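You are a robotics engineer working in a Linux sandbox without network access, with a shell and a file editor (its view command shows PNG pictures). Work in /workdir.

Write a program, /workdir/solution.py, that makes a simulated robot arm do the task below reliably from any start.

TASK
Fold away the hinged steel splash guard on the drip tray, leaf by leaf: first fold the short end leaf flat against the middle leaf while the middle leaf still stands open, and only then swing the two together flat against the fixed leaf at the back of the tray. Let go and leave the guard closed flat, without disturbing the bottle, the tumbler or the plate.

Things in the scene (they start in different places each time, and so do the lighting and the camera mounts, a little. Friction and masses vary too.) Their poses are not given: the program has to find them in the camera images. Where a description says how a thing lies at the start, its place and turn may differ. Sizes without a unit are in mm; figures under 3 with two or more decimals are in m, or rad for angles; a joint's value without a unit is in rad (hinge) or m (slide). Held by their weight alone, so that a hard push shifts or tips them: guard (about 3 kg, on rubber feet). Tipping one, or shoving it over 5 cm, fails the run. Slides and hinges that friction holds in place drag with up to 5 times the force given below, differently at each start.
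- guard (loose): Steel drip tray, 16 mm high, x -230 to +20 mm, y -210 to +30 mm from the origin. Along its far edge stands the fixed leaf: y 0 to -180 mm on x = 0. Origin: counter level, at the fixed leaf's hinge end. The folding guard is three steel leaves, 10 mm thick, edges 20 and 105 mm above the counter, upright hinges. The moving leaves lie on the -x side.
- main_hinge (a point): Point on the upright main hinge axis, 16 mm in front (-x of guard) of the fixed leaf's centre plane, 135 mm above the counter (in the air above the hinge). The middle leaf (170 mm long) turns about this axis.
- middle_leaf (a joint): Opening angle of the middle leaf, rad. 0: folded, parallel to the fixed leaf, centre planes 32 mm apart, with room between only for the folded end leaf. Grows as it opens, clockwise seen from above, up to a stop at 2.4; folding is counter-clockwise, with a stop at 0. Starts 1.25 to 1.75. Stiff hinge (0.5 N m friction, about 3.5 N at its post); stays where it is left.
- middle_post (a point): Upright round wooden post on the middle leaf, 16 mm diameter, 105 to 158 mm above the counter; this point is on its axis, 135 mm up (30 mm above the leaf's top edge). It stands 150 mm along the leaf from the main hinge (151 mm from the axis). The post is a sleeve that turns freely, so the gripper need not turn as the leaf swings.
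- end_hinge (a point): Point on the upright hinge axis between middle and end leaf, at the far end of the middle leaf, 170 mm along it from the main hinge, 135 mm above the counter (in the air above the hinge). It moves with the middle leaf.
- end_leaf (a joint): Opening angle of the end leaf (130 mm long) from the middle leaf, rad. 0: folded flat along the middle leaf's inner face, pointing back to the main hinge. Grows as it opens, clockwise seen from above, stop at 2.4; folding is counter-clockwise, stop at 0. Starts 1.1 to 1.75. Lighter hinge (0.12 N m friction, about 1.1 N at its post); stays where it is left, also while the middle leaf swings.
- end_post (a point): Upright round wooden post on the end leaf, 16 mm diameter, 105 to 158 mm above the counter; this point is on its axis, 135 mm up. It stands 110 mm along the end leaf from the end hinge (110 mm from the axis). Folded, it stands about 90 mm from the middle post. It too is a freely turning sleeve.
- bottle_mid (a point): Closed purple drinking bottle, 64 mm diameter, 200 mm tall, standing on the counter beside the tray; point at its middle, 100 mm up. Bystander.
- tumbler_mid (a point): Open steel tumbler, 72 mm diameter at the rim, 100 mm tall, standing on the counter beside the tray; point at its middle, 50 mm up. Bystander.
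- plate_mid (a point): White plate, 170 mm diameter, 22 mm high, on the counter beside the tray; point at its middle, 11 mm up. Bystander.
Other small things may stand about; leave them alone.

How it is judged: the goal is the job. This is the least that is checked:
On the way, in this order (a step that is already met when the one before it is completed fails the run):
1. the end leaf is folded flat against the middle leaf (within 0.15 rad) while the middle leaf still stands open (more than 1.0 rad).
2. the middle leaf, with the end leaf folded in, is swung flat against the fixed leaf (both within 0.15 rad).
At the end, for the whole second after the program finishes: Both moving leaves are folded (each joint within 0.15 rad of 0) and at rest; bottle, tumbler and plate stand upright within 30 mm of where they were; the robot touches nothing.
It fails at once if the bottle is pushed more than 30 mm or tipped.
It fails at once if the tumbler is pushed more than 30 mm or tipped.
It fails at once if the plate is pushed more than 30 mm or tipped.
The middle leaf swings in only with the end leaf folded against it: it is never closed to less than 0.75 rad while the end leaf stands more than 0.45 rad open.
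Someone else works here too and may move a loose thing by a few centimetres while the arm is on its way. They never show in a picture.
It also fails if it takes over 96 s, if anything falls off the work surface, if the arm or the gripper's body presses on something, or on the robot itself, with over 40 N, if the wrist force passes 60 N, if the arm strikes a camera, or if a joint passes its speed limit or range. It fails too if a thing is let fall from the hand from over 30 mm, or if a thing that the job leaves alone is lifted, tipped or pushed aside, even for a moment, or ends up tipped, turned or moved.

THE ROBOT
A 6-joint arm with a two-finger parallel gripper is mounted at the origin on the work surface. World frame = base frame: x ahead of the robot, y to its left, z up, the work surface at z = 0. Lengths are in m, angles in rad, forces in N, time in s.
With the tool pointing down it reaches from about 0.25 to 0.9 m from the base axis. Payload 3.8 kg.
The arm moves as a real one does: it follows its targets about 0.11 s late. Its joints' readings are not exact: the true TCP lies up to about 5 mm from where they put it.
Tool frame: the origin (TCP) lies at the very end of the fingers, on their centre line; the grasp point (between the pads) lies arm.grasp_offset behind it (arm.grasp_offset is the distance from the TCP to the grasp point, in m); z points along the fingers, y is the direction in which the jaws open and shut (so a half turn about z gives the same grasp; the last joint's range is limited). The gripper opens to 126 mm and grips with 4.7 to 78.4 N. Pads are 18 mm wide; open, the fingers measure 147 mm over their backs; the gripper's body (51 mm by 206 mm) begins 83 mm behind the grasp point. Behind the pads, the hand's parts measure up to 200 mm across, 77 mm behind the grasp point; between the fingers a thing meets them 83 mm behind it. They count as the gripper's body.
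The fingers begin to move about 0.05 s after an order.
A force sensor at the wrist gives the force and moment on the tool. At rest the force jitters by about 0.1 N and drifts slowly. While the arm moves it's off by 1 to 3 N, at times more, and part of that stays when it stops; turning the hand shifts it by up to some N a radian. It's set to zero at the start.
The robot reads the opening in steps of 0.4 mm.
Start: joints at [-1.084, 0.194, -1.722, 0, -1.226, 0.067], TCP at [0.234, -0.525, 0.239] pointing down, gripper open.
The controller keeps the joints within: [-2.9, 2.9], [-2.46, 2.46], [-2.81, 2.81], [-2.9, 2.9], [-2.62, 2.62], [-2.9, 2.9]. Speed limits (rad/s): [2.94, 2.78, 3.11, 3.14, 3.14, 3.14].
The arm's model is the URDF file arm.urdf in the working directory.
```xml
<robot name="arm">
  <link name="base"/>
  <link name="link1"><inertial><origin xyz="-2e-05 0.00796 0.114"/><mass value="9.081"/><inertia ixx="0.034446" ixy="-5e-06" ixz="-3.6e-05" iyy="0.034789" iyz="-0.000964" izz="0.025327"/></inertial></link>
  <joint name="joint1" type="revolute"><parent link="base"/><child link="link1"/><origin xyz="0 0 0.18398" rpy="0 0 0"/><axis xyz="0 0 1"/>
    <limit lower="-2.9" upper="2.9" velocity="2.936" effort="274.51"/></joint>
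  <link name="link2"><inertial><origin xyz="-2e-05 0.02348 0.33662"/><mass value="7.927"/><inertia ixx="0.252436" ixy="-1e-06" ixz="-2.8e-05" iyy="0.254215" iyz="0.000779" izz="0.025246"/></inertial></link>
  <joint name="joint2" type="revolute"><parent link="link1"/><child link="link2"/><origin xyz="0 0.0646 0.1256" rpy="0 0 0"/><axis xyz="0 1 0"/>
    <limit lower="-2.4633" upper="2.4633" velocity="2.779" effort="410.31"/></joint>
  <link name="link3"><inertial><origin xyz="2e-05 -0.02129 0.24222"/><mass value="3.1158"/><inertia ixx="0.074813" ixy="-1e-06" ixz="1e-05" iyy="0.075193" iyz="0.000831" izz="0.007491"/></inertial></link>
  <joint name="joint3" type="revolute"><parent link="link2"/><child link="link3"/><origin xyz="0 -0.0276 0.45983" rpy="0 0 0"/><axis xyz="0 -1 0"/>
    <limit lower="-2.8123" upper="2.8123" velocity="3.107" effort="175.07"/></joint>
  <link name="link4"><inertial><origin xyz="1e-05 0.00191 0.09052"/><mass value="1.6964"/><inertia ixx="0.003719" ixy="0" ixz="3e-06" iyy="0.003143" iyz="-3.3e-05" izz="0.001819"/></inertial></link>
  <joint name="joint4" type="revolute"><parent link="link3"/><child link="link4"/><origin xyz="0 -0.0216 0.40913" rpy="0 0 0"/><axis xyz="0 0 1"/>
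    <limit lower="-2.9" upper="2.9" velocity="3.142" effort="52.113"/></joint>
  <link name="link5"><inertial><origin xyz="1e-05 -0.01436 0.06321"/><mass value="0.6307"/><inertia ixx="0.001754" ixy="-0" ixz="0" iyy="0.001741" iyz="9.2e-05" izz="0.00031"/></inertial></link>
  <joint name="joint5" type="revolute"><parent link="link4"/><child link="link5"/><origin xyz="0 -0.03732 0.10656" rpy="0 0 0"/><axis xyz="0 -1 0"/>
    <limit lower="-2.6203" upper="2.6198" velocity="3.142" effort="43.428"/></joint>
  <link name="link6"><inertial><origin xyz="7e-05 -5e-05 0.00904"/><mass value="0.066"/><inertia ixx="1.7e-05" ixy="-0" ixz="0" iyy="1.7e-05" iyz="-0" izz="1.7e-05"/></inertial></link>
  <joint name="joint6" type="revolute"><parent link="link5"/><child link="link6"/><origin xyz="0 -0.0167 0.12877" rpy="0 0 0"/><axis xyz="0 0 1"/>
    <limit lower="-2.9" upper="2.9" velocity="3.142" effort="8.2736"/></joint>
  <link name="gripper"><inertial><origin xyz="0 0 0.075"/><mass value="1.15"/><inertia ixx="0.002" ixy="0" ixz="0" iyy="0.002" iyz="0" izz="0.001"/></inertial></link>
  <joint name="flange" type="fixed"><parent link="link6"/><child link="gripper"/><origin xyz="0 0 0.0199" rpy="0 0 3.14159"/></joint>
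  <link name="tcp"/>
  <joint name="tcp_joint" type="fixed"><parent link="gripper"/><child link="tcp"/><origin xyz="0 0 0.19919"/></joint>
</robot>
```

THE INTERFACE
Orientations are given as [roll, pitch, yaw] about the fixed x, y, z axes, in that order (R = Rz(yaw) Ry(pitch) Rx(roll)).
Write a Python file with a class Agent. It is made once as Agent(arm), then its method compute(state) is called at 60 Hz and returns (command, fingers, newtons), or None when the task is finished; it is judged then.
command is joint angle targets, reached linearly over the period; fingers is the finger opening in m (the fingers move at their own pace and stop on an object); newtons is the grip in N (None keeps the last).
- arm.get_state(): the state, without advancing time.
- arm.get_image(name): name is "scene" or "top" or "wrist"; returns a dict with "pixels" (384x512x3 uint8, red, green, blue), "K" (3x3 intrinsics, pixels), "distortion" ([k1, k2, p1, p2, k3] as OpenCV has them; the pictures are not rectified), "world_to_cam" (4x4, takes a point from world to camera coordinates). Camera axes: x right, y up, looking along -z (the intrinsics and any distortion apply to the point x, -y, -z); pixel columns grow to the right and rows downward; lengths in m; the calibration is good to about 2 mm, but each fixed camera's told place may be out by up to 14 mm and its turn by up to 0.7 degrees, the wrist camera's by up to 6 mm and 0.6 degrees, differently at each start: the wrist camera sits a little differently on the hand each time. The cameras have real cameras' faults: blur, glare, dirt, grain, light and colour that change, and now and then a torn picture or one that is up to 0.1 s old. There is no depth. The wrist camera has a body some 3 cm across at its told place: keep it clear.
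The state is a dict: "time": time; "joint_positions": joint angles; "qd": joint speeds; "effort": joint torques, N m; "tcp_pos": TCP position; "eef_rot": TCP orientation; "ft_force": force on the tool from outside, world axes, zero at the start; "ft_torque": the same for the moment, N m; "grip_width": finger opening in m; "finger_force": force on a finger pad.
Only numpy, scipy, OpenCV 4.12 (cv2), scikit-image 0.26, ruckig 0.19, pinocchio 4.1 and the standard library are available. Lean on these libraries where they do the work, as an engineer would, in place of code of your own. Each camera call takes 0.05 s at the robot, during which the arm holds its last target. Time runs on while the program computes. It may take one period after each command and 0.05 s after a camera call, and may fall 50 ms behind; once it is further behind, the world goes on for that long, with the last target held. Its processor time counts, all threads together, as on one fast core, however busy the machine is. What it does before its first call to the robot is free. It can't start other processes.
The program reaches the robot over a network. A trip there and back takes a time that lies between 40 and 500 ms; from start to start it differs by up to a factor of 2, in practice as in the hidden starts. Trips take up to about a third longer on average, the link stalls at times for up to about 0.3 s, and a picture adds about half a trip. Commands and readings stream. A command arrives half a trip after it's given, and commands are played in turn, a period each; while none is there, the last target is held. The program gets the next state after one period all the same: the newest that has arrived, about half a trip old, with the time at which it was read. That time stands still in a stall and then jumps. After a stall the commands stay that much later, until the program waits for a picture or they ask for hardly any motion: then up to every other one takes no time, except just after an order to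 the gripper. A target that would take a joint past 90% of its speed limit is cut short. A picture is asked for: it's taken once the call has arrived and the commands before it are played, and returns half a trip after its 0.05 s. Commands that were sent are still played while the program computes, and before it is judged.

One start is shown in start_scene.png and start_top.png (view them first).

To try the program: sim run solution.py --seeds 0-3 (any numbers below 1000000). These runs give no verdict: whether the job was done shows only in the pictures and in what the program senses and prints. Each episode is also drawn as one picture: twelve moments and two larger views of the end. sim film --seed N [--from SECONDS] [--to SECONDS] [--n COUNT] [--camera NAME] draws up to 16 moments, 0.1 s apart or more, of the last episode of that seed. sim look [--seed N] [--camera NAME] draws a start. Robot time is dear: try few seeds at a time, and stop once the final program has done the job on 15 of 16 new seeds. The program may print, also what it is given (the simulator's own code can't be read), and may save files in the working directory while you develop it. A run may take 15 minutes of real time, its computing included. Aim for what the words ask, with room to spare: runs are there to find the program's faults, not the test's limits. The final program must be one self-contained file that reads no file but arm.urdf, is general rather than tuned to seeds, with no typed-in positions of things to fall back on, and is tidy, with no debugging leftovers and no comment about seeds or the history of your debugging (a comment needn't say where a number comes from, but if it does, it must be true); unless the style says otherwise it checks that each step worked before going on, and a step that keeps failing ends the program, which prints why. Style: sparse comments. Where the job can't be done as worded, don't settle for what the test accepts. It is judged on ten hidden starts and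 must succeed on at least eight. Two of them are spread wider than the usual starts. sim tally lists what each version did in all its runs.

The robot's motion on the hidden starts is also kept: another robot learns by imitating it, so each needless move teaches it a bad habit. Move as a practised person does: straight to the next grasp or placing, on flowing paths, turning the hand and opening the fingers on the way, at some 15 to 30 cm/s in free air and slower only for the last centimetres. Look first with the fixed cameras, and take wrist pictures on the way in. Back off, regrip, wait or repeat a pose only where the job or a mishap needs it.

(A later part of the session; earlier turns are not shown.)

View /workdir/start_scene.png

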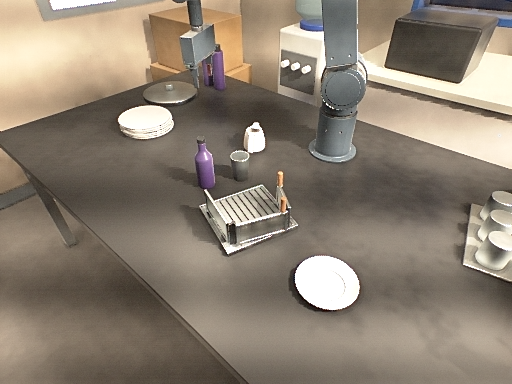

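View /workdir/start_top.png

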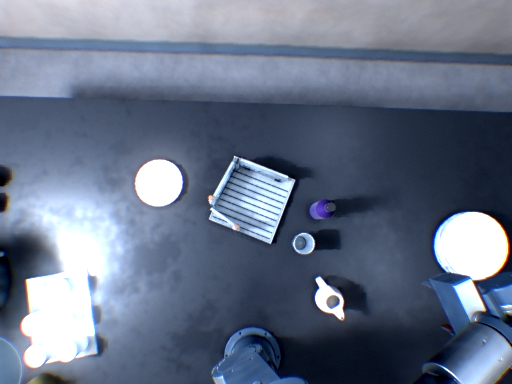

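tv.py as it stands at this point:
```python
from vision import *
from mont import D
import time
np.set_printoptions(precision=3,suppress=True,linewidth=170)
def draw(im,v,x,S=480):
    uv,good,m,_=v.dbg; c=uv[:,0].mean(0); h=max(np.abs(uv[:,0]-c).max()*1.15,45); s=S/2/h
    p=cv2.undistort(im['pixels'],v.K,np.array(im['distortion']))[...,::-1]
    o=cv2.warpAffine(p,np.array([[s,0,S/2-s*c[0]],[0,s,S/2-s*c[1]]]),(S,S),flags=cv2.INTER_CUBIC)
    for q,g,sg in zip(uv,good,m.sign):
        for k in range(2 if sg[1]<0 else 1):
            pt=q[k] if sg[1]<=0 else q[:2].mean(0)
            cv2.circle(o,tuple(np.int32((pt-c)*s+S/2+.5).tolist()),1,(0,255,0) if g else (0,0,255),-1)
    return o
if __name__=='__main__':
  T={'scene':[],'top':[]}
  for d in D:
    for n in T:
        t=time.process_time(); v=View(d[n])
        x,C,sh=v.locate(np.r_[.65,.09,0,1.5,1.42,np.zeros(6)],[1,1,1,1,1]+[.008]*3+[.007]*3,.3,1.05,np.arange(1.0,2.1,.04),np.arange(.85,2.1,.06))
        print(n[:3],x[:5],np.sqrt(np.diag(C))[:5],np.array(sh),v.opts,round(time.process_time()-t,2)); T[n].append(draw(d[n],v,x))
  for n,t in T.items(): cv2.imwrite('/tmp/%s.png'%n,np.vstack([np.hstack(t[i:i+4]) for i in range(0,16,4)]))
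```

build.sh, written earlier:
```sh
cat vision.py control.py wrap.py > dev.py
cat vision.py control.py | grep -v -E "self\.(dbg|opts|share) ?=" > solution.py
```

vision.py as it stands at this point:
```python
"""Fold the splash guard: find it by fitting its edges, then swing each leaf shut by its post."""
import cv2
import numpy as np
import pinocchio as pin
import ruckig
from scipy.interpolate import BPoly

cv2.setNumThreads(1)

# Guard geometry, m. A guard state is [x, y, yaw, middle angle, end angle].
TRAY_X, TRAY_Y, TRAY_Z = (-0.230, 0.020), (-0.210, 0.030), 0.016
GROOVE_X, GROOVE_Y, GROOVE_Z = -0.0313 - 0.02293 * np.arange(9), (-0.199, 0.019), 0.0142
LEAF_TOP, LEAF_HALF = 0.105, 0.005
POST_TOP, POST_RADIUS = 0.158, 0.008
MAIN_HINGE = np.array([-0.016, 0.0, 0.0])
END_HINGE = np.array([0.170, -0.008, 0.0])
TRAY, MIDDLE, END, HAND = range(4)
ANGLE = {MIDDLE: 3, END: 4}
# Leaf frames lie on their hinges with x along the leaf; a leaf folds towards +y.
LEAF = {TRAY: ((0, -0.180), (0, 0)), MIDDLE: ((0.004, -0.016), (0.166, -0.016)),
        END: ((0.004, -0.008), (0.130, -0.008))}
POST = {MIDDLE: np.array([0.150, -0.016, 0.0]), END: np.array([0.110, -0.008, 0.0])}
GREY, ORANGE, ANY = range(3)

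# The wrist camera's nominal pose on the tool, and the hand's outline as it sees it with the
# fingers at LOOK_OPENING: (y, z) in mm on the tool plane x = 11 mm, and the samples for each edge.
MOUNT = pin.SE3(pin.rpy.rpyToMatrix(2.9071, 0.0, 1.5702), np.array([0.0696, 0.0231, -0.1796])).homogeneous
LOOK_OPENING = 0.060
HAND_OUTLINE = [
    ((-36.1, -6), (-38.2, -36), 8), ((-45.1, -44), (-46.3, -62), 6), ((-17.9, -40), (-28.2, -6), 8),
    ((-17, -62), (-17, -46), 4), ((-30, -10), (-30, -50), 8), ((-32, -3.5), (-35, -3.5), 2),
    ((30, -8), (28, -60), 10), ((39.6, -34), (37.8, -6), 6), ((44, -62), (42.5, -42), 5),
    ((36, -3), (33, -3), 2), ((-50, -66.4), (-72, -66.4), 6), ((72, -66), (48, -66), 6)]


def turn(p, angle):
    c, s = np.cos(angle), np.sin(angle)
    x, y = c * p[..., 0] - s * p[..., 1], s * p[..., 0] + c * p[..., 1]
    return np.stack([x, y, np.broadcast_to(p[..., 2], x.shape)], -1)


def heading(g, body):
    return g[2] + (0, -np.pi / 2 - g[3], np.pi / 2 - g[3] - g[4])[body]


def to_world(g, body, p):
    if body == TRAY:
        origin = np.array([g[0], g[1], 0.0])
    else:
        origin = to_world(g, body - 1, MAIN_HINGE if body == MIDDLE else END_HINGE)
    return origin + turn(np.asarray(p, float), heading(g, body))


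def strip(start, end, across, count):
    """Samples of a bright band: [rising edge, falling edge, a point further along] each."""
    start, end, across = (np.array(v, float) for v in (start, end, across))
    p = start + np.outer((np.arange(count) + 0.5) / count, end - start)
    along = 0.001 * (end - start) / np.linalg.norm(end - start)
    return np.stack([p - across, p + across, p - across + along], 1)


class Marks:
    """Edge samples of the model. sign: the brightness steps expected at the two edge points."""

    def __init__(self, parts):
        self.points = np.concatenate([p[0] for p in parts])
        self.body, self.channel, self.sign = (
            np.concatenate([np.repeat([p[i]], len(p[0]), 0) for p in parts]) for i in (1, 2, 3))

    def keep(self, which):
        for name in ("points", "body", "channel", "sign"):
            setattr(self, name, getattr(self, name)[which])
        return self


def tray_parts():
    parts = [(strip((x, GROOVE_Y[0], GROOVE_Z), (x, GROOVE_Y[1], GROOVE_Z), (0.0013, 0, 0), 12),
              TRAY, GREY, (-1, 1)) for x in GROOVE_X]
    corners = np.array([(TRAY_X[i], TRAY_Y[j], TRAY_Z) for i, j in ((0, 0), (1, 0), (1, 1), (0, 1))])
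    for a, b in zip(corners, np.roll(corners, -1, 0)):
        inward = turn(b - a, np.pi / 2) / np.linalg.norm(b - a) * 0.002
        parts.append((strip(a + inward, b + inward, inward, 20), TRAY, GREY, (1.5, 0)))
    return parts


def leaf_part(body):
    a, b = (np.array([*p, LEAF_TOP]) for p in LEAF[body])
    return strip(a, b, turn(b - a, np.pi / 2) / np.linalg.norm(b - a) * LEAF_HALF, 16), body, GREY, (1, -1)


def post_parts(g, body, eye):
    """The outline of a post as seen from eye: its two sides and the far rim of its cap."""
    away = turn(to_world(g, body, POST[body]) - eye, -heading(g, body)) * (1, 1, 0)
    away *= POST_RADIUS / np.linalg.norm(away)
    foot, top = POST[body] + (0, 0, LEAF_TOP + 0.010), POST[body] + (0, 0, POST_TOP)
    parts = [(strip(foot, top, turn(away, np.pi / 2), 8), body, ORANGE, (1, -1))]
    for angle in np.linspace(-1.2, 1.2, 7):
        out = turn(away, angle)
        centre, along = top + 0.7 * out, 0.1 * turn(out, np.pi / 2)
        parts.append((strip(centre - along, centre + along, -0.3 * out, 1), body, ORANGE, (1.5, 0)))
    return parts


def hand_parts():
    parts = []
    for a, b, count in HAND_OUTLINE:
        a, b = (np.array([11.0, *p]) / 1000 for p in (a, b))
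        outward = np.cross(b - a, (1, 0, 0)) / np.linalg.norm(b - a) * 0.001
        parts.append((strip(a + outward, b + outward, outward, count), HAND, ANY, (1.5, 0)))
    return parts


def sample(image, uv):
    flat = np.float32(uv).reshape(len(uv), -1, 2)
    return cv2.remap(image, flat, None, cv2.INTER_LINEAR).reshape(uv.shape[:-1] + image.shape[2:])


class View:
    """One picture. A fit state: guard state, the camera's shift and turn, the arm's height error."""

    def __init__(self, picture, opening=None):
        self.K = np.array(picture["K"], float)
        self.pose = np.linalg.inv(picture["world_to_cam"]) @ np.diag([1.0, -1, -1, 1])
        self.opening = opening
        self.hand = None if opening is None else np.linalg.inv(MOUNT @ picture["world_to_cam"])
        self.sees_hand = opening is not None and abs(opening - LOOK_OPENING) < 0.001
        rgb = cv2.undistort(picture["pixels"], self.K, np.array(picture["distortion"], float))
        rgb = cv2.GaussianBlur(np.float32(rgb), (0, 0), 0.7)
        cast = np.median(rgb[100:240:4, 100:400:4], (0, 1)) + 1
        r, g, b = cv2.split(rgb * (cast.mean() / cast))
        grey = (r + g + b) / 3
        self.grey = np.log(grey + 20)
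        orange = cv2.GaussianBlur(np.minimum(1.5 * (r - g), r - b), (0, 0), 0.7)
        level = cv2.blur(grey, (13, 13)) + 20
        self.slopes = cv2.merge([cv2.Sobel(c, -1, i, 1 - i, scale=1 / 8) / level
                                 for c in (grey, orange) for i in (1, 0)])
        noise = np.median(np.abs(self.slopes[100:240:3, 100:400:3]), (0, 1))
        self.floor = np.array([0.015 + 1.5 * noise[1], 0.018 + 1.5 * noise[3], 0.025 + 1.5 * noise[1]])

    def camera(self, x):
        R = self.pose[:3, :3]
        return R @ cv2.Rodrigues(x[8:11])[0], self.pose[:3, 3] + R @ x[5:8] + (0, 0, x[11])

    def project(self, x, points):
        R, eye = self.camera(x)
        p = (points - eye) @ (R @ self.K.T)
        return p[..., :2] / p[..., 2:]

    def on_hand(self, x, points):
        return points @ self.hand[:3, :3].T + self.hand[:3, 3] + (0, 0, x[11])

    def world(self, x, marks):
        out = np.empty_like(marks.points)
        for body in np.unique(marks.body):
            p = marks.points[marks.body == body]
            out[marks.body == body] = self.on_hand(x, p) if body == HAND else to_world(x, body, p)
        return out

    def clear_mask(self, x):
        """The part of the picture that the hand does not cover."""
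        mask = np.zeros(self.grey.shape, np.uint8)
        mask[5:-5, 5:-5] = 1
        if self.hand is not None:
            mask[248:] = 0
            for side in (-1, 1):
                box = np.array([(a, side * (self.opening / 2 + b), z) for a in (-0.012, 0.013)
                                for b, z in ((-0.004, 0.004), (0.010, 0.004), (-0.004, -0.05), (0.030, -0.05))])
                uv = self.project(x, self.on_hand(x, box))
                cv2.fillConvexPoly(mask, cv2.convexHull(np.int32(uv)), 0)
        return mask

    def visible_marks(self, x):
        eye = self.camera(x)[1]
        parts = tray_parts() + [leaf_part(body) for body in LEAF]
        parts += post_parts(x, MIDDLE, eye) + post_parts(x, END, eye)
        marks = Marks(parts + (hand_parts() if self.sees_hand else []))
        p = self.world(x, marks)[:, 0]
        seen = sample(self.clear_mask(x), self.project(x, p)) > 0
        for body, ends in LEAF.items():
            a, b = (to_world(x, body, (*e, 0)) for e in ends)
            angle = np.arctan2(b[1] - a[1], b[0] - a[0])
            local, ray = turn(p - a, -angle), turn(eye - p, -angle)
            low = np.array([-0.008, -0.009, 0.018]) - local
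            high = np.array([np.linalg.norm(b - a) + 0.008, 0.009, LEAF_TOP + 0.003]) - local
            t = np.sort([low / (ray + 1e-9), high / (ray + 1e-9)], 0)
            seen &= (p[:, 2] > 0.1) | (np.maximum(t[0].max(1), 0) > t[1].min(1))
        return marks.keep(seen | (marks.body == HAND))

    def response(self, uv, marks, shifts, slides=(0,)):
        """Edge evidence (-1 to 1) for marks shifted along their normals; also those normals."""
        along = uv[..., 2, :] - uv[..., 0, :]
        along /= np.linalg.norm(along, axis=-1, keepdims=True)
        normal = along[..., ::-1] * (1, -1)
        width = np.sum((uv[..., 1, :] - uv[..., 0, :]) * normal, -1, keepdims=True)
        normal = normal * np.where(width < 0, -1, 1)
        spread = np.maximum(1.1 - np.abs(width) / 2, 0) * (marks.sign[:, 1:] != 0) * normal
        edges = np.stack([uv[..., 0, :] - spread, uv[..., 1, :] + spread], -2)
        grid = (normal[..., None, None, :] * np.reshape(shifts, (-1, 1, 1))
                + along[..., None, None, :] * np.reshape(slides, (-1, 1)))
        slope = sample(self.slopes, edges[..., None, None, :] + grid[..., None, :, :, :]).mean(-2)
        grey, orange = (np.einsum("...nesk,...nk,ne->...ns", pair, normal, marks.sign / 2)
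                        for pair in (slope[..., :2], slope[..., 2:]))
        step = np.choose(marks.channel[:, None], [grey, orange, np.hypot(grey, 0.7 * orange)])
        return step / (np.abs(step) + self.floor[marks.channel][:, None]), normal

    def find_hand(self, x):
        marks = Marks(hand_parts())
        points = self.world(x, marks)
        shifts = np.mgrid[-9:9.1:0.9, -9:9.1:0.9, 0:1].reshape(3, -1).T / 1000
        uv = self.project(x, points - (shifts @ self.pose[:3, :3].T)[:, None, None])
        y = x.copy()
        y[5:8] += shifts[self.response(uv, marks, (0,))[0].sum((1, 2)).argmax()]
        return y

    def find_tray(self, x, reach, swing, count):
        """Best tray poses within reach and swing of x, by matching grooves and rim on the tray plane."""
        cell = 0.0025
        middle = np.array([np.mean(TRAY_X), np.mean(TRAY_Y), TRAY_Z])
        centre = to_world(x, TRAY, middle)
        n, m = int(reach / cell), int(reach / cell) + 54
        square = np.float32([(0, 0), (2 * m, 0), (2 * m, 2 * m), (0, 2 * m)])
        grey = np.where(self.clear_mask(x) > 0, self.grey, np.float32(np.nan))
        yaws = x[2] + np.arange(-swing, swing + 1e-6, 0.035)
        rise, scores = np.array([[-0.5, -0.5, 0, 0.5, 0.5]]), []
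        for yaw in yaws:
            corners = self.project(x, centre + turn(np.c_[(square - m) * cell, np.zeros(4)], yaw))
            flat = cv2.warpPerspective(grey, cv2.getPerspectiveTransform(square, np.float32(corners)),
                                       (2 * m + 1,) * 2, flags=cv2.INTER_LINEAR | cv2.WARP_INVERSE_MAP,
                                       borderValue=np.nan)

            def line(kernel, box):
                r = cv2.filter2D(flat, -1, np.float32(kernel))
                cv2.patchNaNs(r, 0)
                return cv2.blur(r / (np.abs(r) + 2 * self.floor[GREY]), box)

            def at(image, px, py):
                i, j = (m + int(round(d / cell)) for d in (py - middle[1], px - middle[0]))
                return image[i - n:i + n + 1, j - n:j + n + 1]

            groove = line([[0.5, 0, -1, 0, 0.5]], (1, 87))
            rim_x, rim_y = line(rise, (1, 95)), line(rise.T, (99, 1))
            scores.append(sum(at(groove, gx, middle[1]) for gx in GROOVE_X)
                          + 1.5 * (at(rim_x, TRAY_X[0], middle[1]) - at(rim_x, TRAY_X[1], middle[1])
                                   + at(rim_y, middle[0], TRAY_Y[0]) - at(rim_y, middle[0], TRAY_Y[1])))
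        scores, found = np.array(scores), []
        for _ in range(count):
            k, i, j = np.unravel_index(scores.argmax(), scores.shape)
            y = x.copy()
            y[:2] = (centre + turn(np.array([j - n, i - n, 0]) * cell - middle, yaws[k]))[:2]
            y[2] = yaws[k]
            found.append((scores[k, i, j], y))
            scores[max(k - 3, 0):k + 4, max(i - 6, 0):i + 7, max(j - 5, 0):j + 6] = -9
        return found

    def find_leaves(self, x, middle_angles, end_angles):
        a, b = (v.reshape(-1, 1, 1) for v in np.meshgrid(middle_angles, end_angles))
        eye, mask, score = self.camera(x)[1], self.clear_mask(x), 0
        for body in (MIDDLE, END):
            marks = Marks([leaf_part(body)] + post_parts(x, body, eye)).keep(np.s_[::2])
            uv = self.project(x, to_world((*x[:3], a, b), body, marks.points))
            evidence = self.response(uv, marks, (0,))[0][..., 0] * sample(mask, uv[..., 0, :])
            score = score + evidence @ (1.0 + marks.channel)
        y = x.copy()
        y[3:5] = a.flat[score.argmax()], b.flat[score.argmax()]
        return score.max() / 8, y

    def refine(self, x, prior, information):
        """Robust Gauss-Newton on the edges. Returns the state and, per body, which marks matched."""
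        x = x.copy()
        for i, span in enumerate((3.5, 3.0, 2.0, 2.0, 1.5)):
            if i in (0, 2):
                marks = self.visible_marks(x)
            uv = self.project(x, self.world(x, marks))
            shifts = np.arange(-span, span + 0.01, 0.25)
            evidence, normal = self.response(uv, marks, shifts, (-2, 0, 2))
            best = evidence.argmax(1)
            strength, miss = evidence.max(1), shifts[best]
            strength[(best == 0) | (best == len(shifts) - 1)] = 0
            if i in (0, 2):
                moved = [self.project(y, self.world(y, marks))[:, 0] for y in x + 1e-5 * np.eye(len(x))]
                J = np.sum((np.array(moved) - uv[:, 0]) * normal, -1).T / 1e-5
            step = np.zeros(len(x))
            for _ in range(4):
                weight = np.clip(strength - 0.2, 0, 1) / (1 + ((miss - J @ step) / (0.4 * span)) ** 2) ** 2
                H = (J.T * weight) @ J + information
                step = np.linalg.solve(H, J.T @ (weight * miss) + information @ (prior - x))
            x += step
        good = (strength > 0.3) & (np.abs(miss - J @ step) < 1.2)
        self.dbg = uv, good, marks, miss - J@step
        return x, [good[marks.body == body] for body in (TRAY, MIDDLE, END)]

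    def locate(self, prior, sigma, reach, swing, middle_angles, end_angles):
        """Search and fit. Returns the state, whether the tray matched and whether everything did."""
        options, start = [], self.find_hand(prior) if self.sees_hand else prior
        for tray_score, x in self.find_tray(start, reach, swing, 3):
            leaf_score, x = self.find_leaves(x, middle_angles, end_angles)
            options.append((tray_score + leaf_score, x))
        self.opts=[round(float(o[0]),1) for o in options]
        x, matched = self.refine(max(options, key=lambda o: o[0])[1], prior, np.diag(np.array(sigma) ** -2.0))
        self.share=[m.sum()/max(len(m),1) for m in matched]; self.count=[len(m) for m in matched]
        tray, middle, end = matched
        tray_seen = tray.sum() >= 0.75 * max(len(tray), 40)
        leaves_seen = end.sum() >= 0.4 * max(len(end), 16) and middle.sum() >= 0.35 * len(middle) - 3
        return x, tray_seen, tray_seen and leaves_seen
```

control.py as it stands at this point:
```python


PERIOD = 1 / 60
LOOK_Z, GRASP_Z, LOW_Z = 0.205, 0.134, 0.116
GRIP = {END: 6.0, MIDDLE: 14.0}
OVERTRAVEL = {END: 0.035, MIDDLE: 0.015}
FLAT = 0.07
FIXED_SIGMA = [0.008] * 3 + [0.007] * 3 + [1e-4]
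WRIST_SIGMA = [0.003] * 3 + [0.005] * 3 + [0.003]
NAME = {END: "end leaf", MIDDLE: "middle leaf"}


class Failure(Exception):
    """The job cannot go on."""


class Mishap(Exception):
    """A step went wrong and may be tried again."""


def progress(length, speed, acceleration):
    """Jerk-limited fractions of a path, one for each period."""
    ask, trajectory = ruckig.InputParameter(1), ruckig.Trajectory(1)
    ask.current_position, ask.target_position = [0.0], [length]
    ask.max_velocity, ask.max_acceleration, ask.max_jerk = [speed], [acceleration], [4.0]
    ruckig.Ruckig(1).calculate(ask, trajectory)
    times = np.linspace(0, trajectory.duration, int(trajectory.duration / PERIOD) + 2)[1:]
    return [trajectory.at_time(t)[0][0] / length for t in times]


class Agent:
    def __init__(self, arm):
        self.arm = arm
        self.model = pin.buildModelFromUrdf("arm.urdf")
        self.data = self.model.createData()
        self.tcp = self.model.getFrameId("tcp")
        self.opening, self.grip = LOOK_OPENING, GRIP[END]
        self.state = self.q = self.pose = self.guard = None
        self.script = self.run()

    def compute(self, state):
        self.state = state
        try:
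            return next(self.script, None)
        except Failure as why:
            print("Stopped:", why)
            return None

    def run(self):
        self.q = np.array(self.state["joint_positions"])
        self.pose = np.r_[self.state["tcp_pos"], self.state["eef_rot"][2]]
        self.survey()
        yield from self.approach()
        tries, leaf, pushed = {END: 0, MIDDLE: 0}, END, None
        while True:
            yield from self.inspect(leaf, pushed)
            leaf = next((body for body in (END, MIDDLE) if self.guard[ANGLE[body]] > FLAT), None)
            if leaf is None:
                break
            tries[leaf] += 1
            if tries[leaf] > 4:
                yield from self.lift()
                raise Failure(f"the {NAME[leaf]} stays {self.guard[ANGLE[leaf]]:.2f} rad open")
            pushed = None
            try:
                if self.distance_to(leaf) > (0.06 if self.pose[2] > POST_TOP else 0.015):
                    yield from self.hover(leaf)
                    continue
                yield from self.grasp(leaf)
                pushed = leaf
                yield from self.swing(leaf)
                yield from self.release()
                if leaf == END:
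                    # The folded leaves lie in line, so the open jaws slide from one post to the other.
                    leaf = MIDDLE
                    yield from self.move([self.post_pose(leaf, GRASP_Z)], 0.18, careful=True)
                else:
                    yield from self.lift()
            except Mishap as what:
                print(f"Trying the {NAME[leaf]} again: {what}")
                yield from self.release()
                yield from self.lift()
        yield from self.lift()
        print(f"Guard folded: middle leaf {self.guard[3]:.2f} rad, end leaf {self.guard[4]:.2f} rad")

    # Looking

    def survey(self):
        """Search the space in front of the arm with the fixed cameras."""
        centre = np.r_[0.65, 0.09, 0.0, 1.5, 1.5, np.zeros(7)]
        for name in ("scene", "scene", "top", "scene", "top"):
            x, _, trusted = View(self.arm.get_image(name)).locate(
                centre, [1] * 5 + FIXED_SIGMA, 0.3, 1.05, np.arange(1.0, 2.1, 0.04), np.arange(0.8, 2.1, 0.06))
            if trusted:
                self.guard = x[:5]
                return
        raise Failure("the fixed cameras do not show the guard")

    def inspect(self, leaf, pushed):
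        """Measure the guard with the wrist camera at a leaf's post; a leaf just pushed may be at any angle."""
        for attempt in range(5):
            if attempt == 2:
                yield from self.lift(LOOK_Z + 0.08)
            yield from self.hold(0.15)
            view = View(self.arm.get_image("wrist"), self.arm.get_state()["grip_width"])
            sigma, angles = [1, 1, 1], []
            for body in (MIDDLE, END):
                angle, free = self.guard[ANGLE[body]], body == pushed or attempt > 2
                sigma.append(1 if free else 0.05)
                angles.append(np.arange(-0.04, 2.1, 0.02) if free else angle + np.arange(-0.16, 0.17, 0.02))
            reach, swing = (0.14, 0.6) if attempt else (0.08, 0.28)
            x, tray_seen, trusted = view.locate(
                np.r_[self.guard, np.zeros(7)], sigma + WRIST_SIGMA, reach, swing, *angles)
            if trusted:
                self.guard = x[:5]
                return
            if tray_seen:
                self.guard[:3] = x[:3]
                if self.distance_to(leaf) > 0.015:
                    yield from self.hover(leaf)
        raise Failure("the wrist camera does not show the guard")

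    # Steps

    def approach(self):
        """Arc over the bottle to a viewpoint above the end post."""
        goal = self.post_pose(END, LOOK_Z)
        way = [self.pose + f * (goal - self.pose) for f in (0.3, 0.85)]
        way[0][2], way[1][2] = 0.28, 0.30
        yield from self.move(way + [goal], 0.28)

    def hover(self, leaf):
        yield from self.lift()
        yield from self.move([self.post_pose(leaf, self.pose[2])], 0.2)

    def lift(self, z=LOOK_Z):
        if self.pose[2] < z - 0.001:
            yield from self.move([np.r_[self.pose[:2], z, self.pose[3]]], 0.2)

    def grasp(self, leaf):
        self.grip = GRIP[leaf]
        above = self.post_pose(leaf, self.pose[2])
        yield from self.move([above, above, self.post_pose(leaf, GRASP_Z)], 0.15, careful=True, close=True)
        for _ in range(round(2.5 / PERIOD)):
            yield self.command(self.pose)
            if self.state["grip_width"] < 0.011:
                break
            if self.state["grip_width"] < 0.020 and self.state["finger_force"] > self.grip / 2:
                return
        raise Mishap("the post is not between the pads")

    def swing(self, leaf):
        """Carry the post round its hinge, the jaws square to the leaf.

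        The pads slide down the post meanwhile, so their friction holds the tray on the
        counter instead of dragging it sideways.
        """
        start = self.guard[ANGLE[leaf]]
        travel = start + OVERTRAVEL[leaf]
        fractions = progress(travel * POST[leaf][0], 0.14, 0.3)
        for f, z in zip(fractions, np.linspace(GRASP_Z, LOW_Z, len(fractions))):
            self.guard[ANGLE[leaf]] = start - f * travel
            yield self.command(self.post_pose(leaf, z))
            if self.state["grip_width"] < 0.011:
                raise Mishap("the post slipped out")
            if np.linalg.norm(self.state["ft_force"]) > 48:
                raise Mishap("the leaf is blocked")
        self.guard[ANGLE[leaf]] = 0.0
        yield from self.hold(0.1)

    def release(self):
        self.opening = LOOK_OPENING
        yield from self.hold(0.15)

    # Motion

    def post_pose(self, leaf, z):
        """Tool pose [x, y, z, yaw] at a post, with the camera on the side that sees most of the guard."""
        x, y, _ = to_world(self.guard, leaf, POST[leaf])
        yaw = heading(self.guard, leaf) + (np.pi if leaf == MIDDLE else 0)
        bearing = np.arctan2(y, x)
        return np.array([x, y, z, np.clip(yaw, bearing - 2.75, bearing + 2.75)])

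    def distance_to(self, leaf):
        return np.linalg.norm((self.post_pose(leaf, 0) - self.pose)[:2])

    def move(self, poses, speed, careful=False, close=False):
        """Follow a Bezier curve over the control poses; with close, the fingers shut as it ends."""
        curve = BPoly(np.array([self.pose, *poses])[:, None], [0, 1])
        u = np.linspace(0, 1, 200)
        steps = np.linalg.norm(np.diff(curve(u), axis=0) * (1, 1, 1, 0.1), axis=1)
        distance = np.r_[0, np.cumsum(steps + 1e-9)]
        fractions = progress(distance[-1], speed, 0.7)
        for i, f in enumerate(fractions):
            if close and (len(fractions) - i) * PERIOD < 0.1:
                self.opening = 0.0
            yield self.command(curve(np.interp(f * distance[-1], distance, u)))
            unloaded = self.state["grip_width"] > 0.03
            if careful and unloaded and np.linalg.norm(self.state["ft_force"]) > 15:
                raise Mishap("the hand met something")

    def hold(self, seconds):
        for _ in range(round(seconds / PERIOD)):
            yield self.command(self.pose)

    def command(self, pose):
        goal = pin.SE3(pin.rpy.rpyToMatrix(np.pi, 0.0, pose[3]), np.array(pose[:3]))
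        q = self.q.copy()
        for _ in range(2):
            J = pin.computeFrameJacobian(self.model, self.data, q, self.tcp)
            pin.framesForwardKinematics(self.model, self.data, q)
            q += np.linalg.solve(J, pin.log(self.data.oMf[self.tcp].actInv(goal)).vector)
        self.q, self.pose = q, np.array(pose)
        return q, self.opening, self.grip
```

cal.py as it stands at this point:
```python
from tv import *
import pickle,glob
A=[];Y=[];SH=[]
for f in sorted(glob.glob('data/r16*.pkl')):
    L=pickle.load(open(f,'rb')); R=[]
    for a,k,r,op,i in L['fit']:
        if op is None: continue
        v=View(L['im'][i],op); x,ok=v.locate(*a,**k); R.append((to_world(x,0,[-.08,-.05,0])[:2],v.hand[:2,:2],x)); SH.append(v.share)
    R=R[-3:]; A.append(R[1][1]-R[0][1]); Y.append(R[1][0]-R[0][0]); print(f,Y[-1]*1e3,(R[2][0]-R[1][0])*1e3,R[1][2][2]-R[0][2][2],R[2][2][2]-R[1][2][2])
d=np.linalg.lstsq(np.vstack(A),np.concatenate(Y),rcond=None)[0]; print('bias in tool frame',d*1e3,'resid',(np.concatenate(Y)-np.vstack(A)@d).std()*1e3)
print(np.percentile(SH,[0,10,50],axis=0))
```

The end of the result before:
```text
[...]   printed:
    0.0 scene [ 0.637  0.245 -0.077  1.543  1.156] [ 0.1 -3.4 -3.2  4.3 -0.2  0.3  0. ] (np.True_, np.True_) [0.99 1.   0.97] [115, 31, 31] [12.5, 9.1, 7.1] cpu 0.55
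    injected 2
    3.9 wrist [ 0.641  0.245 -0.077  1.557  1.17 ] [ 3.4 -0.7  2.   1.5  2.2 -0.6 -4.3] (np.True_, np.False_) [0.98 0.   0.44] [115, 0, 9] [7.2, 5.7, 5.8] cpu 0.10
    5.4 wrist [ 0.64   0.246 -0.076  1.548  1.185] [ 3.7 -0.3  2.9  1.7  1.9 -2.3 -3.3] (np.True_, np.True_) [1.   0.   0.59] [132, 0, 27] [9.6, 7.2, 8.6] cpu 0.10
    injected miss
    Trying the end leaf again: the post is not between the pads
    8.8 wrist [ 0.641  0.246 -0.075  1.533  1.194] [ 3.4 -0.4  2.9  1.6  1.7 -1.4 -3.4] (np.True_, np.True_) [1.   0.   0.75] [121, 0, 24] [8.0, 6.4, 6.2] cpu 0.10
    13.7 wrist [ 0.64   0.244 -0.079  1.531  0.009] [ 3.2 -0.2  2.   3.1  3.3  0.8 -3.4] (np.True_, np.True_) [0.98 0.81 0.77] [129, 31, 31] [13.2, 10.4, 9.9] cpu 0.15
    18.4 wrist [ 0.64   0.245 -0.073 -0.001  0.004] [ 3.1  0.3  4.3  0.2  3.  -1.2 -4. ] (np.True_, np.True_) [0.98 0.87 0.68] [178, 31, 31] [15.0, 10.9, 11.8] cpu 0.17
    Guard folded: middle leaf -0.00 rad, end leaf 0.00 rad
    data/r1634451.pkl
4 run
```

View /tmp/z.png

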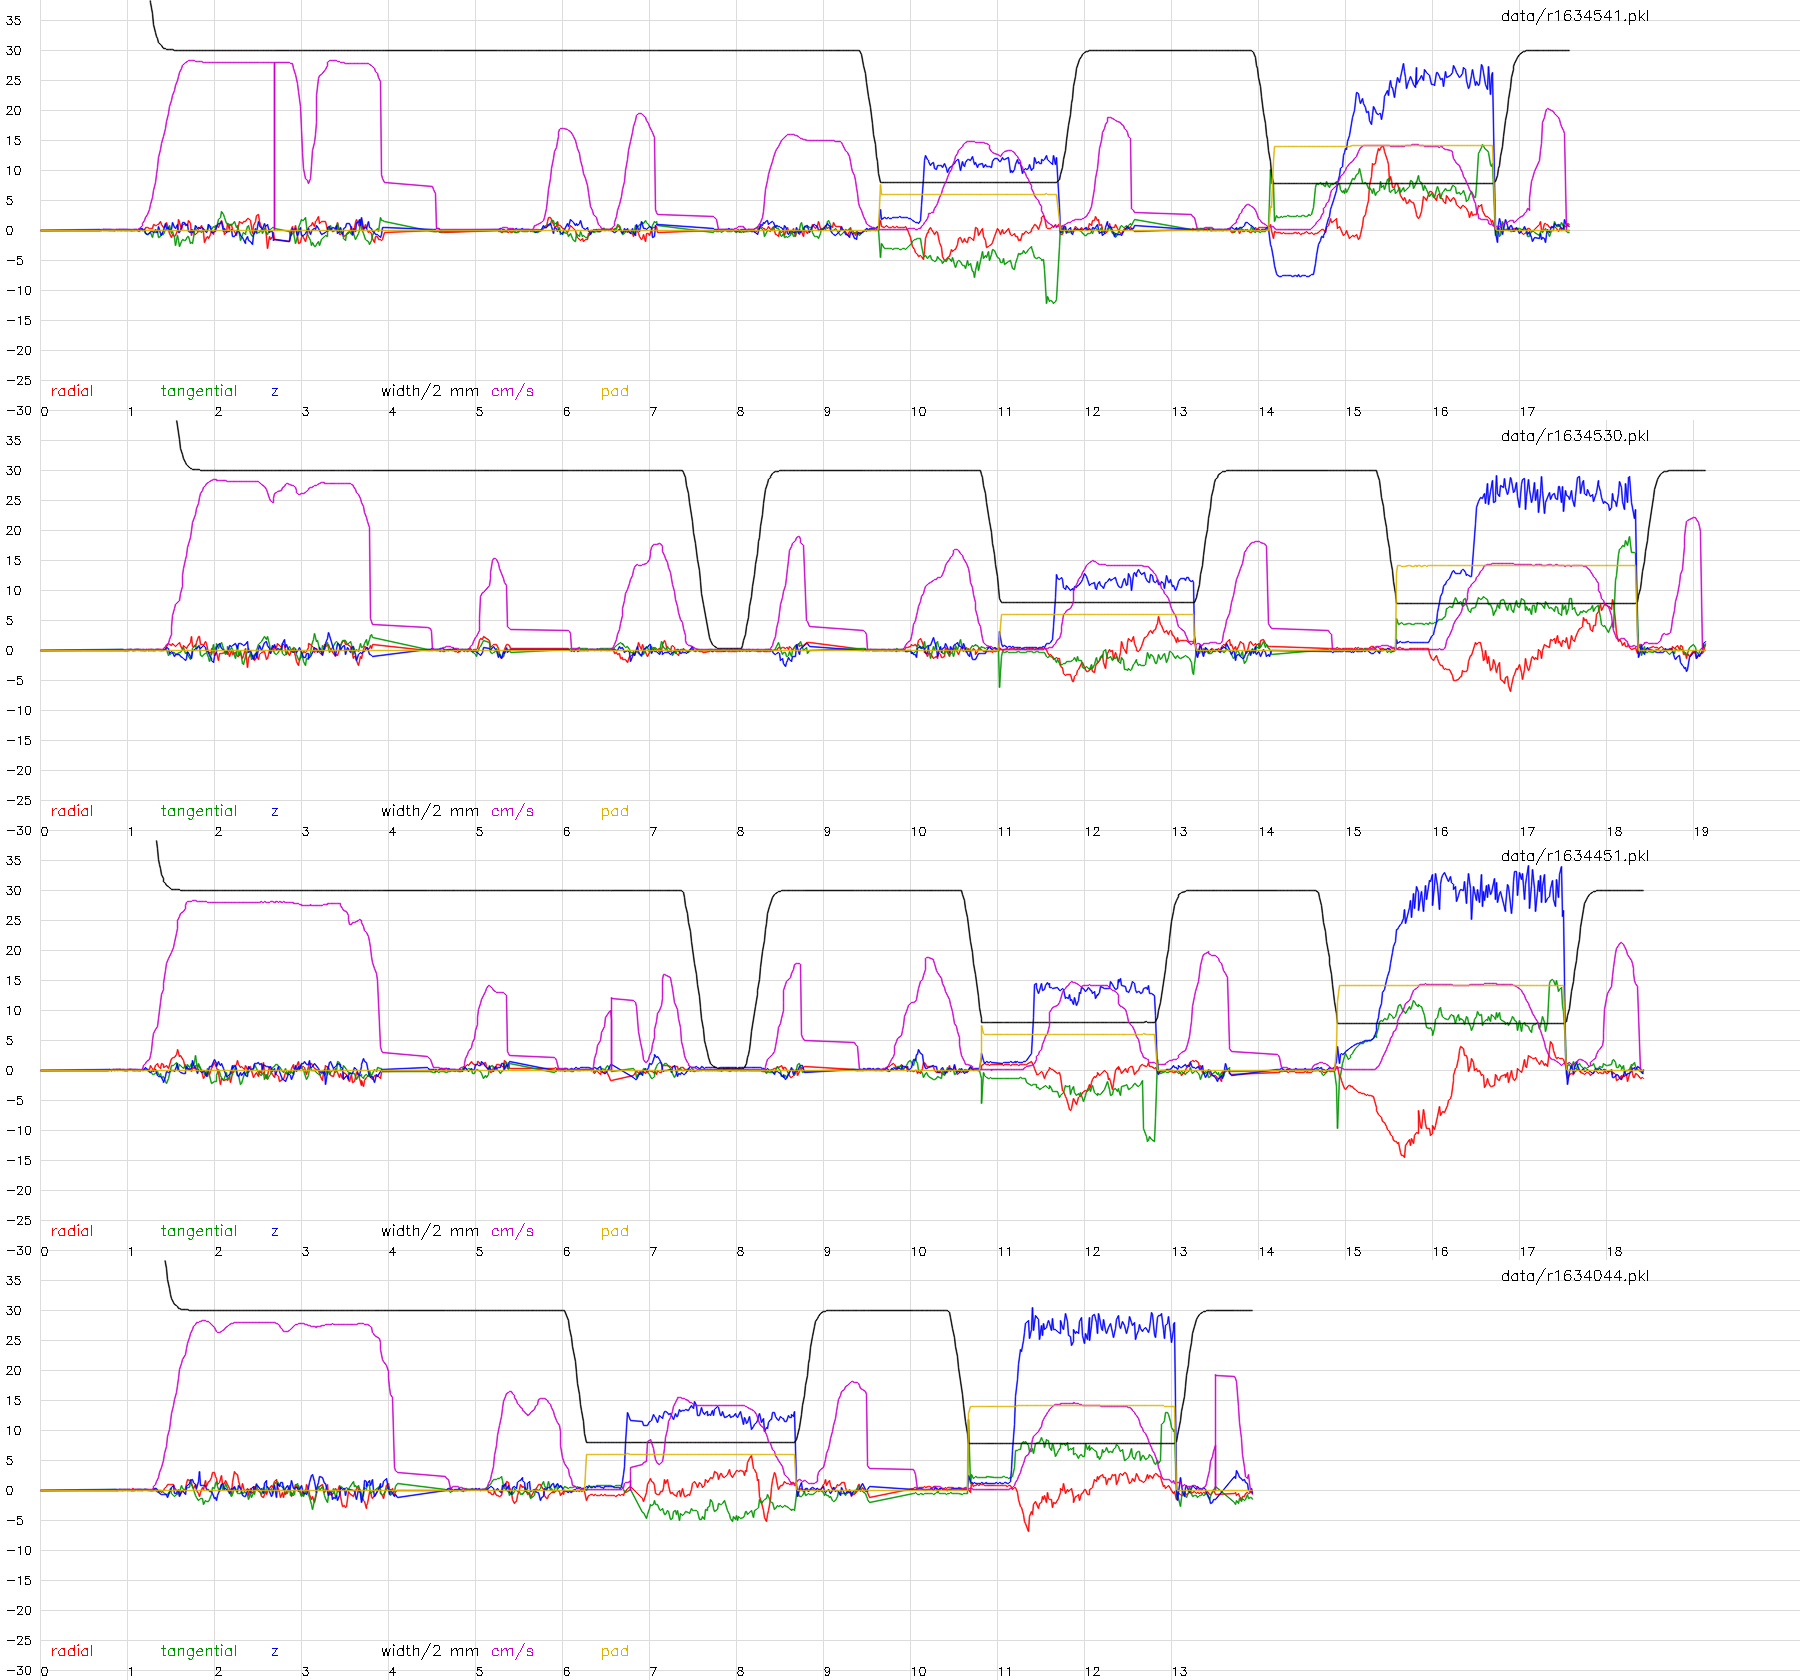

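```bash
cd /workdir; python - <<'E'
s=open('vision.py').read()
a=s.index("    def find_hand"); b=s.index("    def find_tray")
s=s[:a]+'''    def hand_votes(self):
        """How well each of CAMERA_SHIFTS explains the hand's outline."""
        if not self.sees_hand:
            return 0
        marks, x = Marks(hand_parts()), np.zeros(12)
        uv = self.project(x, self.world(x, marks) - (CAMERA_SHIFTS @ self.pose[:3, :3].T)[:, None, None])
        return self.response(uv, marks, (0,))[0].sum((1, 2))

'''+s[b:]
s=s.replace("(48, -66), 6)]\n","(48, -66), 6)]\nCAMERA_SHIFTS = np.mgrid[-10:11, -10:11, 0:1].reshape(3, -1).T * 0.0009\n")
s=s.replace('''        options, start = [], self.find_hand(prior) if self.sees_hand else prior
        for tray_score, x in self.find_tray(start,''','''        options = []
        for tray_score, x in self.find_tray(prior,''')
s=s.replace('''        for body in (MIDDLE, END):
            marks = Marks([leaf_part(body)] + post_parts(x, body, eye)).keep(np.s_[::2])''','''        for body in LEAF:
            marks = Marks([leaf_part(body)] + (post_parts(x, body, eye) if body in POST else [])).keep(np.s_[::2])''')
s=s.replace("0.75 * max(len(tray)","0.8 * max(len(tray)")
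open('vision.py','w').write(s)
s=open('control.py').read()
s=s.replace('''            x, tray_seen, trusted = view.locate(
                np.r_[self.guard, np.zeros(7)], sigma + WRIST_SIGMA, reach, swing, *angles)''','''            self.votes += view.hand_votes()
            prior = np.r_[self.guard, CAMERA_SHIFTS[self.votes.argmax()], np.zeros(4)]
            x, tray_seen, trusted = view.locate(prior, sigma + WRIST_SIGMA, reach, swing, *angles)''')
s=s.replace("        self.script = self.run()","        self.votes = -np.linalg.norm(CAMERA_SHIFTS, axis=1)\n        self.script = self.run()")
open('control.py','w').write(s)
E
sh build.sh; cat > re.tmp <<'E'
from tv import *
import pickle,glob
for f in sorted(glob.glob('data/r16*.pkl')):
    L=pickle.load(open(f,'rb')); votes=-np.linalg.norm(CAMERA_SHIFTS,axis=1); print(f)
    for a,k,r,op,i in L['fit']:
        v=View(L['im'][i],op); a=list(a); a[0]=a[0].copy()
        if op: votes+=v.hand_votes(); a[0][5:8]=CAMERA_SHIFTS[votes.argmax()]
        x,t,ok=v.locate(*a,**k); print('  ',x[:5],(x[5:]*1e3).round(1),int(t),int(ok),np.round(v.share,2),v.opts)
E
python - < re.tmp
```

```text
data/r1606975.pkl
   [ 0.706  0.054 -0.183  1.41   1.345] [ 0.  -2.  -1.8  2.7  1.7 -1.8  0. ] 1 1 [1.   0.97 0.97] [13.9, 9.3, 7.9]
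   [ 0.698  0.056 -0.189  1.394  1.386] [ 2.4 -3.1  0.2  1.4  0.4 -0.2 -3.3] 1 1 [0.99 0.   0.89] [9.5, 6.5, 6.2]
   [ 0.697  0.056 -0.192  1.399  0.011] [ 2.8 -1.8  1.7  0.4  2.8  0.9 -1. ] 1 1 [1.   0.74 0.87] [9.8, 13.1, 8.0]
   [ 0.697  0.057 -0.188  0.002 -0.007] [ 2.  -2.5  2.7 -1.7 -0.4 -0.  -3.3] 1 1 [0.99 0.94 0.77] [15.6, 9.8, 11.2]
data/r1607122.pkl
   [0.604 0.149 0.268 1.306 1.34 ] [ 0.   0.4  0.4 -0.2  2.  -2.1 -0. ] 1 1 [1.   0.97 1.  ] [11.8, 5.6, 7.7]
   [0.598 0.144 0.259 1.297 1.392] [-1.2 -0.3  2.8  1.6  1.2  3.  -1.9] 1 1 [0.98 0.   0.78] [9.7, 7.8, 6.9]
   [0.595 0.143 0.258 1.286 0.034] [-1.1  0.4  2.5 -2.3  2.2  1.  -2.1] 1 1 [1.   0.87 0.68] [9.2, 11.7, 7.5]
   [0.595 0.142 0.272 0.023 0.013] [-2.   0.5  3.8 -1.4  1.4  0.4 -3.1] 1 1 [0.99 0.77 0.9 ] [15.2, 11.3, 10.1]
data/r1607128.pkl
   [0.704 0.09  0.097 1.287 1.307] [-0.1  4.   3.6 -4.   0.3 -0.5 -0. ] 1 1 [0.99 0.84 0.94] [10.0, 7.2, 5.9]
   [0.695 0.095 0.079 1.276 1.351] [-2.5  6.3  0.8  1.   0.6 -0.8 -2.2] 1 1 [1.   0.   0.85] [7.2, 8.7, 5.7]
   [0.694 0.093 0.077 1.287 0.006] [-2.2  5.4  0.4 -2.3  0.8  0.3 -1.4] 1 1 [0.95 0.61 0.9 ] [9.0, 12.3, 7.7]
   [ 0.696  0.095  0.081  0.003 -0.008] [-3.1  5.9  1.3 -2.7 -1.1  0.2 -2.7] 1 1 [0.97 0.84 0.87] [15.5, 11.2, 10.8]
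data/r1607220.pkl
   [ 0.607  0.081 -0.195  1.539  1.331] [ 0.   6.5  5.7 -7.7  1.2 -1.4 -0. ] 1 1 [1.   0.58 0.74] [9.7, 8.2, 7.4]
   [ 0.607  0.075 -0.206  1.551  1.349] [-1.4  1.7 -2.2  0.4  0.4  0.7  0.3] 1 1 [1.   0.   0.82] [11.0, 8.1, 7.6]
   [ 0.608  0.074 -0.207  1.541  0.009] [-1.5  2.3 -2.3  3.3  1.4  0.3  1.1] 1 1 [1.   0.65 0.57] [11.4, 14.2, 9.7]
   [ 0.606  0.075 -0.2    0.025 -0.004] [-1.6  3.1 -0.5 -0.3 -1.1 -0.6 -1. ] 1 1 [0.98 0.71 0.71] [16.8, 12.8, 11.2]
data/r1615902.pkl
   [ 0.643 -0.01  -0.355  1.714  1.339] [-0.  -0.3 -0.2 -2.7  2.2 -2.6  0. ] 1 1 [0.92 0.81 0.81] [11.9, 8.5, 7.8]
   [ 0.626 -0.011 -0.367  1.681  1.352] [ 0.7 -2.1  1.6  1.  -0.2 -1.4 -0.1] 1 1 [1.   0.   0.82] [11.6, 9.2, 10.6]
   [ 0.627 -0.011 -0.367  1.683  0.038] [ 0.5 -1.7  1.   0.4 -0.  -0.8 -1.7] 1 1 [1.   0.87 0.84] [13.2, 10.0, 8.6]
   [ 0.63  -0.009 -0.364  0.037  0.023] [ 1.3 -0.6  2.  -1.8 -2.  -0.7 -2.4] 1 1 [0.99 0.71 0.77] [17.1, 12.3, 10.6]
data/r1615943.pkl
   [0.657 0.286 0.118 1.405 1.654] [ 0.1  3.3  2.9 -0.6 -0.3  0.3 -0. ] 1 1 [1.   0.97 1.  ] [14.3, 11.1, 8.6]
   [0.662 0.277 0.119 1.389 1.677] [-0.  -0.5  1.3  1.5  0.9  1.1 -1.8] 1 1 [0.99 0.   0.86] [10.3, 7.8, 8.6]
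   [0.664 0.276 0.122 1.385 0.019] [ 0.2 -0.5  0.7  1.6  1.  -0.6 -2.4] 1 1 [0.99 0.9  0.84] [9.8, 13.2, 8.2]
   [0.664 0.275 0.124 0.002 0.004] [ 0.2  0.4  2.1 -1.4  0.5  2.  -3.2] 1 1 [0.99 0.55 0.9 ] [15.8, 12.0, 10.3]
data/r1616045.pkl
   [ 0.722 -0.09  -0.477  1.735  1.525] [ 0.   1.   0.9 -2.8  1.7 -1.8 -0. ] 1 1 [0.99 1.   0.84] [12.5, 6.7, 9.6]
   [ 0.707 -0.096 -0.491  1.733  1.527] [-3.2 -1.3  4.2  0.2  0.5 -0.9 -0.9] 1 1 [0.99 0.   0.79] [9.9, 8.1, 8.3]
   [ 0.707 -0.097 -0.491  1.733  0.045] [-2.7 -2.2  3.7  1.6  1.3  1.3 -1.8] 1 1 [1.   0.87 0.71] [12.2, 9.8, 8.3]
   [ 0.709 -0.095 -0.487  0.006  0.038] [-2.2 -2.3  2.8 -1.8  1.1  0.6 -5.9] 1 1 [0.96 0.61 0.68] [13.7, 9.6, 8.4]
data/r1616189.pkl
   [0.597 0.142 0.608 1.614 1.674] [ 0.  -0.9 -0.8  4.2 -1.3  1.5  0. ] 1 1 [0.98 1.   1.  ] [14.8, 11.3, 10.4]
   [0.601 0.136 0.606 1.605 1.702] [-2.5 -1.2  0.9  1.   1.8  1.3 -3.3] 1 1 [1.   0.   0.82] [10.5, 8.4, 7.9]
   [0.602 0.138 0.607 1.603 1.704] [-3.9 -0.5  3.   0.4  0.8 -0.  -1.9] 1 1 [1.   0.   0.79] [10.4, 8.3, 7.8]
   [0.602 0.138 0.606 1.608 0.045] [-2.6 -0.9  2.3 -5.8  0.1 -0.4 -1.3] 1 1 [1.   0.9  0.81] [13.4, 8.9, 10.5]
   [0.6   0.141 0.61  0.023 0.031] [-3.9 -0.1  3.9 -3.2 -3.2 -0.7 -2.6] 1 1 [0.98 0.94 0.74] [15.9, 8.6, 10.4]
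data/r1618209.pkl
   [ 0.651  0.034 -0.222  1.317  1.702] [-0.   1.6  1.5 -2.5  1.5 -1.7 -0. ] 1 1 [1.   1.   0.97] [14.8, 10.5, 8.7]
   [ 0.65   0.037 -0.236  1.324  1.696] [-2.9 -4.1 -1.4  0.3 -1.5 -1.1 -0.1] 1 1 [1.   0.   0.65] [9.2, 7.7, 7.2]
   [ 0.649  0.035 -0.235  1.322  0.007] [-2.3 -3.7 -0.5 -3.  -1.3 -1.1 -0. ] 1 1 [1.   0.84 0.87] [10.6, 13.4, 8.9]
   [ 0.653  0.037 -0.231  0.021 -0.011] [-3.  -3.1 -0.2 -0.9 -2.2 -2.7 -1.6] 1 1 [0.94 0.55 0.77] [16.5, 12.9, 11.3]
data/r1618266.pkl
   [ 0.633  0.121 -0.176  1.51   1.179] [-0.   1.   1.   1.2  2.  -2.1 -0. ] 1 1 [0.99 1.   0.9 ] [12.5, 7.7, 5.9]
   [ 0.631  0.105 -0.172  1.509  1.194] [ 2.4 -3.  -2.1  0.2  0.8 -0.8 -0.1] 1 1 [1.   1.   0.79] [11.3, 9.4, 8.9]
   [ 0.631  0.105 -0.176  1.474  0.015] [ 2.2 -3.1 -1.6 -0.   1.9  0.2  0.9] 1 1 [1.   0.81 0.64] [11.1, 14.5, 9.2]
   [ 0.63   0.106 -0.173  0.007 -0.005] [ 2.1 -1.8 -0.3 -1.9  1.1  2.5 -2.3] 1 1 [0.99 0.58 0.77] [16.9, 11.1, 12.6]
data/r1634044.pkl
   [0.595 0.259 0.384 1.297 1.684] [-0.  -0.2 -0.2  1.3  0.3 -0.4  0. ] 1 1 [1.   0.94 1.  ] [12.4, 6.8, 7.1]
   [0.598 0.254 0.391 1.29  1.707] [-4.4 -1.3  2.8  0.   0.3 -1.1 -2.5] 1 1 [1.   0.   0.91] [9.9, 7.5, 8.5]
   [0.598 0.255 0.386 1.286 0.011] [-3.6 -0.6  2.6 -5.1 -0.8 -0.  -2.6] 1 1 [1.   0.77 0.81] [12.2, 8.0, 7.6]
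   [ 0.598  0.259  0.391  0.007 -0.001] [-4.4 -0.1  3.4 -2.3 -1.9 -0.5 -3.7] 1 1 [0.99 0.81 0.74] [15.5, 9.8, 11.4]
data/r1634451.pkl
   [ 0.637  0.245 -0.077  1.543  1.156] [ 0.1 -3.4 -3.2  4.3 -0.2  0.3  0. ] 1 1 [0.99 1.   0.97] [12.8, 8.5, 7.8]
   [ 0.641  0.245 -0.077  1.557  1.171] [ 3.8 -0.7  2.   1.3  0.5 -0.5 -4.4] 1 0 [0.98 0.   0.44] [7.4, 5.6, 6.0]
   [ 0.64   0.246 -0.077  1.525  1.207] [ 4.  -0.3  3.   1.8  0.6 -1.7 -3.2] 1 1 [1.   0.   0.56] [10.0, 7.1, 8.9]
   [ 0.641  0.246 -0.076  1.533  1.195] [ 3.8 -0.5  2.8  1.   0.2 -0.9 -3.6] 1 1 [1.   0.   0.75] [8.3, 6.2, 6.2]
   [ 0.64   0.244 -0.08   1.531  0.01 ] [ 3.6 -0.2  1.9  2.6  1.9  1.3 -3.4] 1 1 [0.98 0.81 0.77] [13.6, 10.4, 9.9]
   [ 0.64   0.245 -0.073 -0.002  0.003] [ 3.3  0.3  4.3  0.   2.2 -0.7 -4.2] 1 1 [0.98 0.87 0.77] [16.1, 11.6, 10.8]
data/r1634530.pkl
   [0.668 0.171 0.346 1.569 1.426] [ 0.  -0.7 -0.6  2.7 -0.2  0.3  0. ] 1 1 [1. 1. 1.] [10.9, 7.3, 5.3]
   [0.667 0.16  0.337 1.569 1.426] [-2.3 -3.2  1.5  0.2  0.6  0.5 -2.3] 1 0 [1. 0. 0.] [7.7, 6.4, 6.5]
   [0.667 0.161 0.335 1.564 1.471] [-3.  -3.   2.6 -0.2  1.   0.6 -1.2] 1 1 [1.   0.   0.93] [8.7, 10.4, 8.2]
   [0.667 0.16  0.335 1.563 1.467] [-2.8 -2.8  2.7  0.6  0.5  1.3 -1.4] 1 1 [1.   0.   0.78] [9.5, 8.1, 7.3]
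   [0.666 0.159 0.335 1.567 0.009] [-2.1 -3.1  0.7 -0.6  3.3  0.6 -1. ] 1 1 [1.   0.83 0.84] [11.4, 13.9, 9.4]
   [ 0.665  0.162  0.339 -0.002 -0.01 ] [-3.  -2.3  2.9 -1.9 -0.5  1.  -3.2] 1 1 [0.98 0.84 0.68] [15.2, 10.3, 9.4]
data/r1634541.pkl
   [0.586 0.261 0.118 1.435 1.205] [-0.  -1.3 -1.2  1.4  1.8 -1.9  0. ] 1 1 [1.   1.   0.97] [13.6, 8.6, 6.4]
   [0.605 0.261 0.123 1.435 1.205] [-1.2  0.1  0.6  1.  -0.7 -0.1 -2.5] 0 0 [0.69 0.   0.  ] [5.7, 5.5, 5.7]
   [0.582 0.26  0.123 1.426 1.169] [-0.6  1.   4.1  1.6 -1.  -0.7 -3.2] 1 0 [1.  0.  0.5] [5.6, 6.6, 5.7]
   [0.581 0.26  0.122 1.435 1.248] [-0.9  0.9  4.   1.1  0.1 -0.6 -3.1] 1 1 [0.99 0.78 0.74] [11.7, 9.3, 8.0]
   [0.579 0.257 0.119 1.414 0.011] [-0.7  1.8  3.5 -0.8  3.7  0.6 -2.6] 1 1 [1.   0.71 0.89] [12.4, 8.7, 8.7]
   [ 0.58   0.26   0.124 -0.001 -0.005] [-1.7  1.5  4.7 -1.7  2.1  0.4 -5.1] 1 1 [0.99 0.87 0.71] [13.5, 10.1, 9.4]
```

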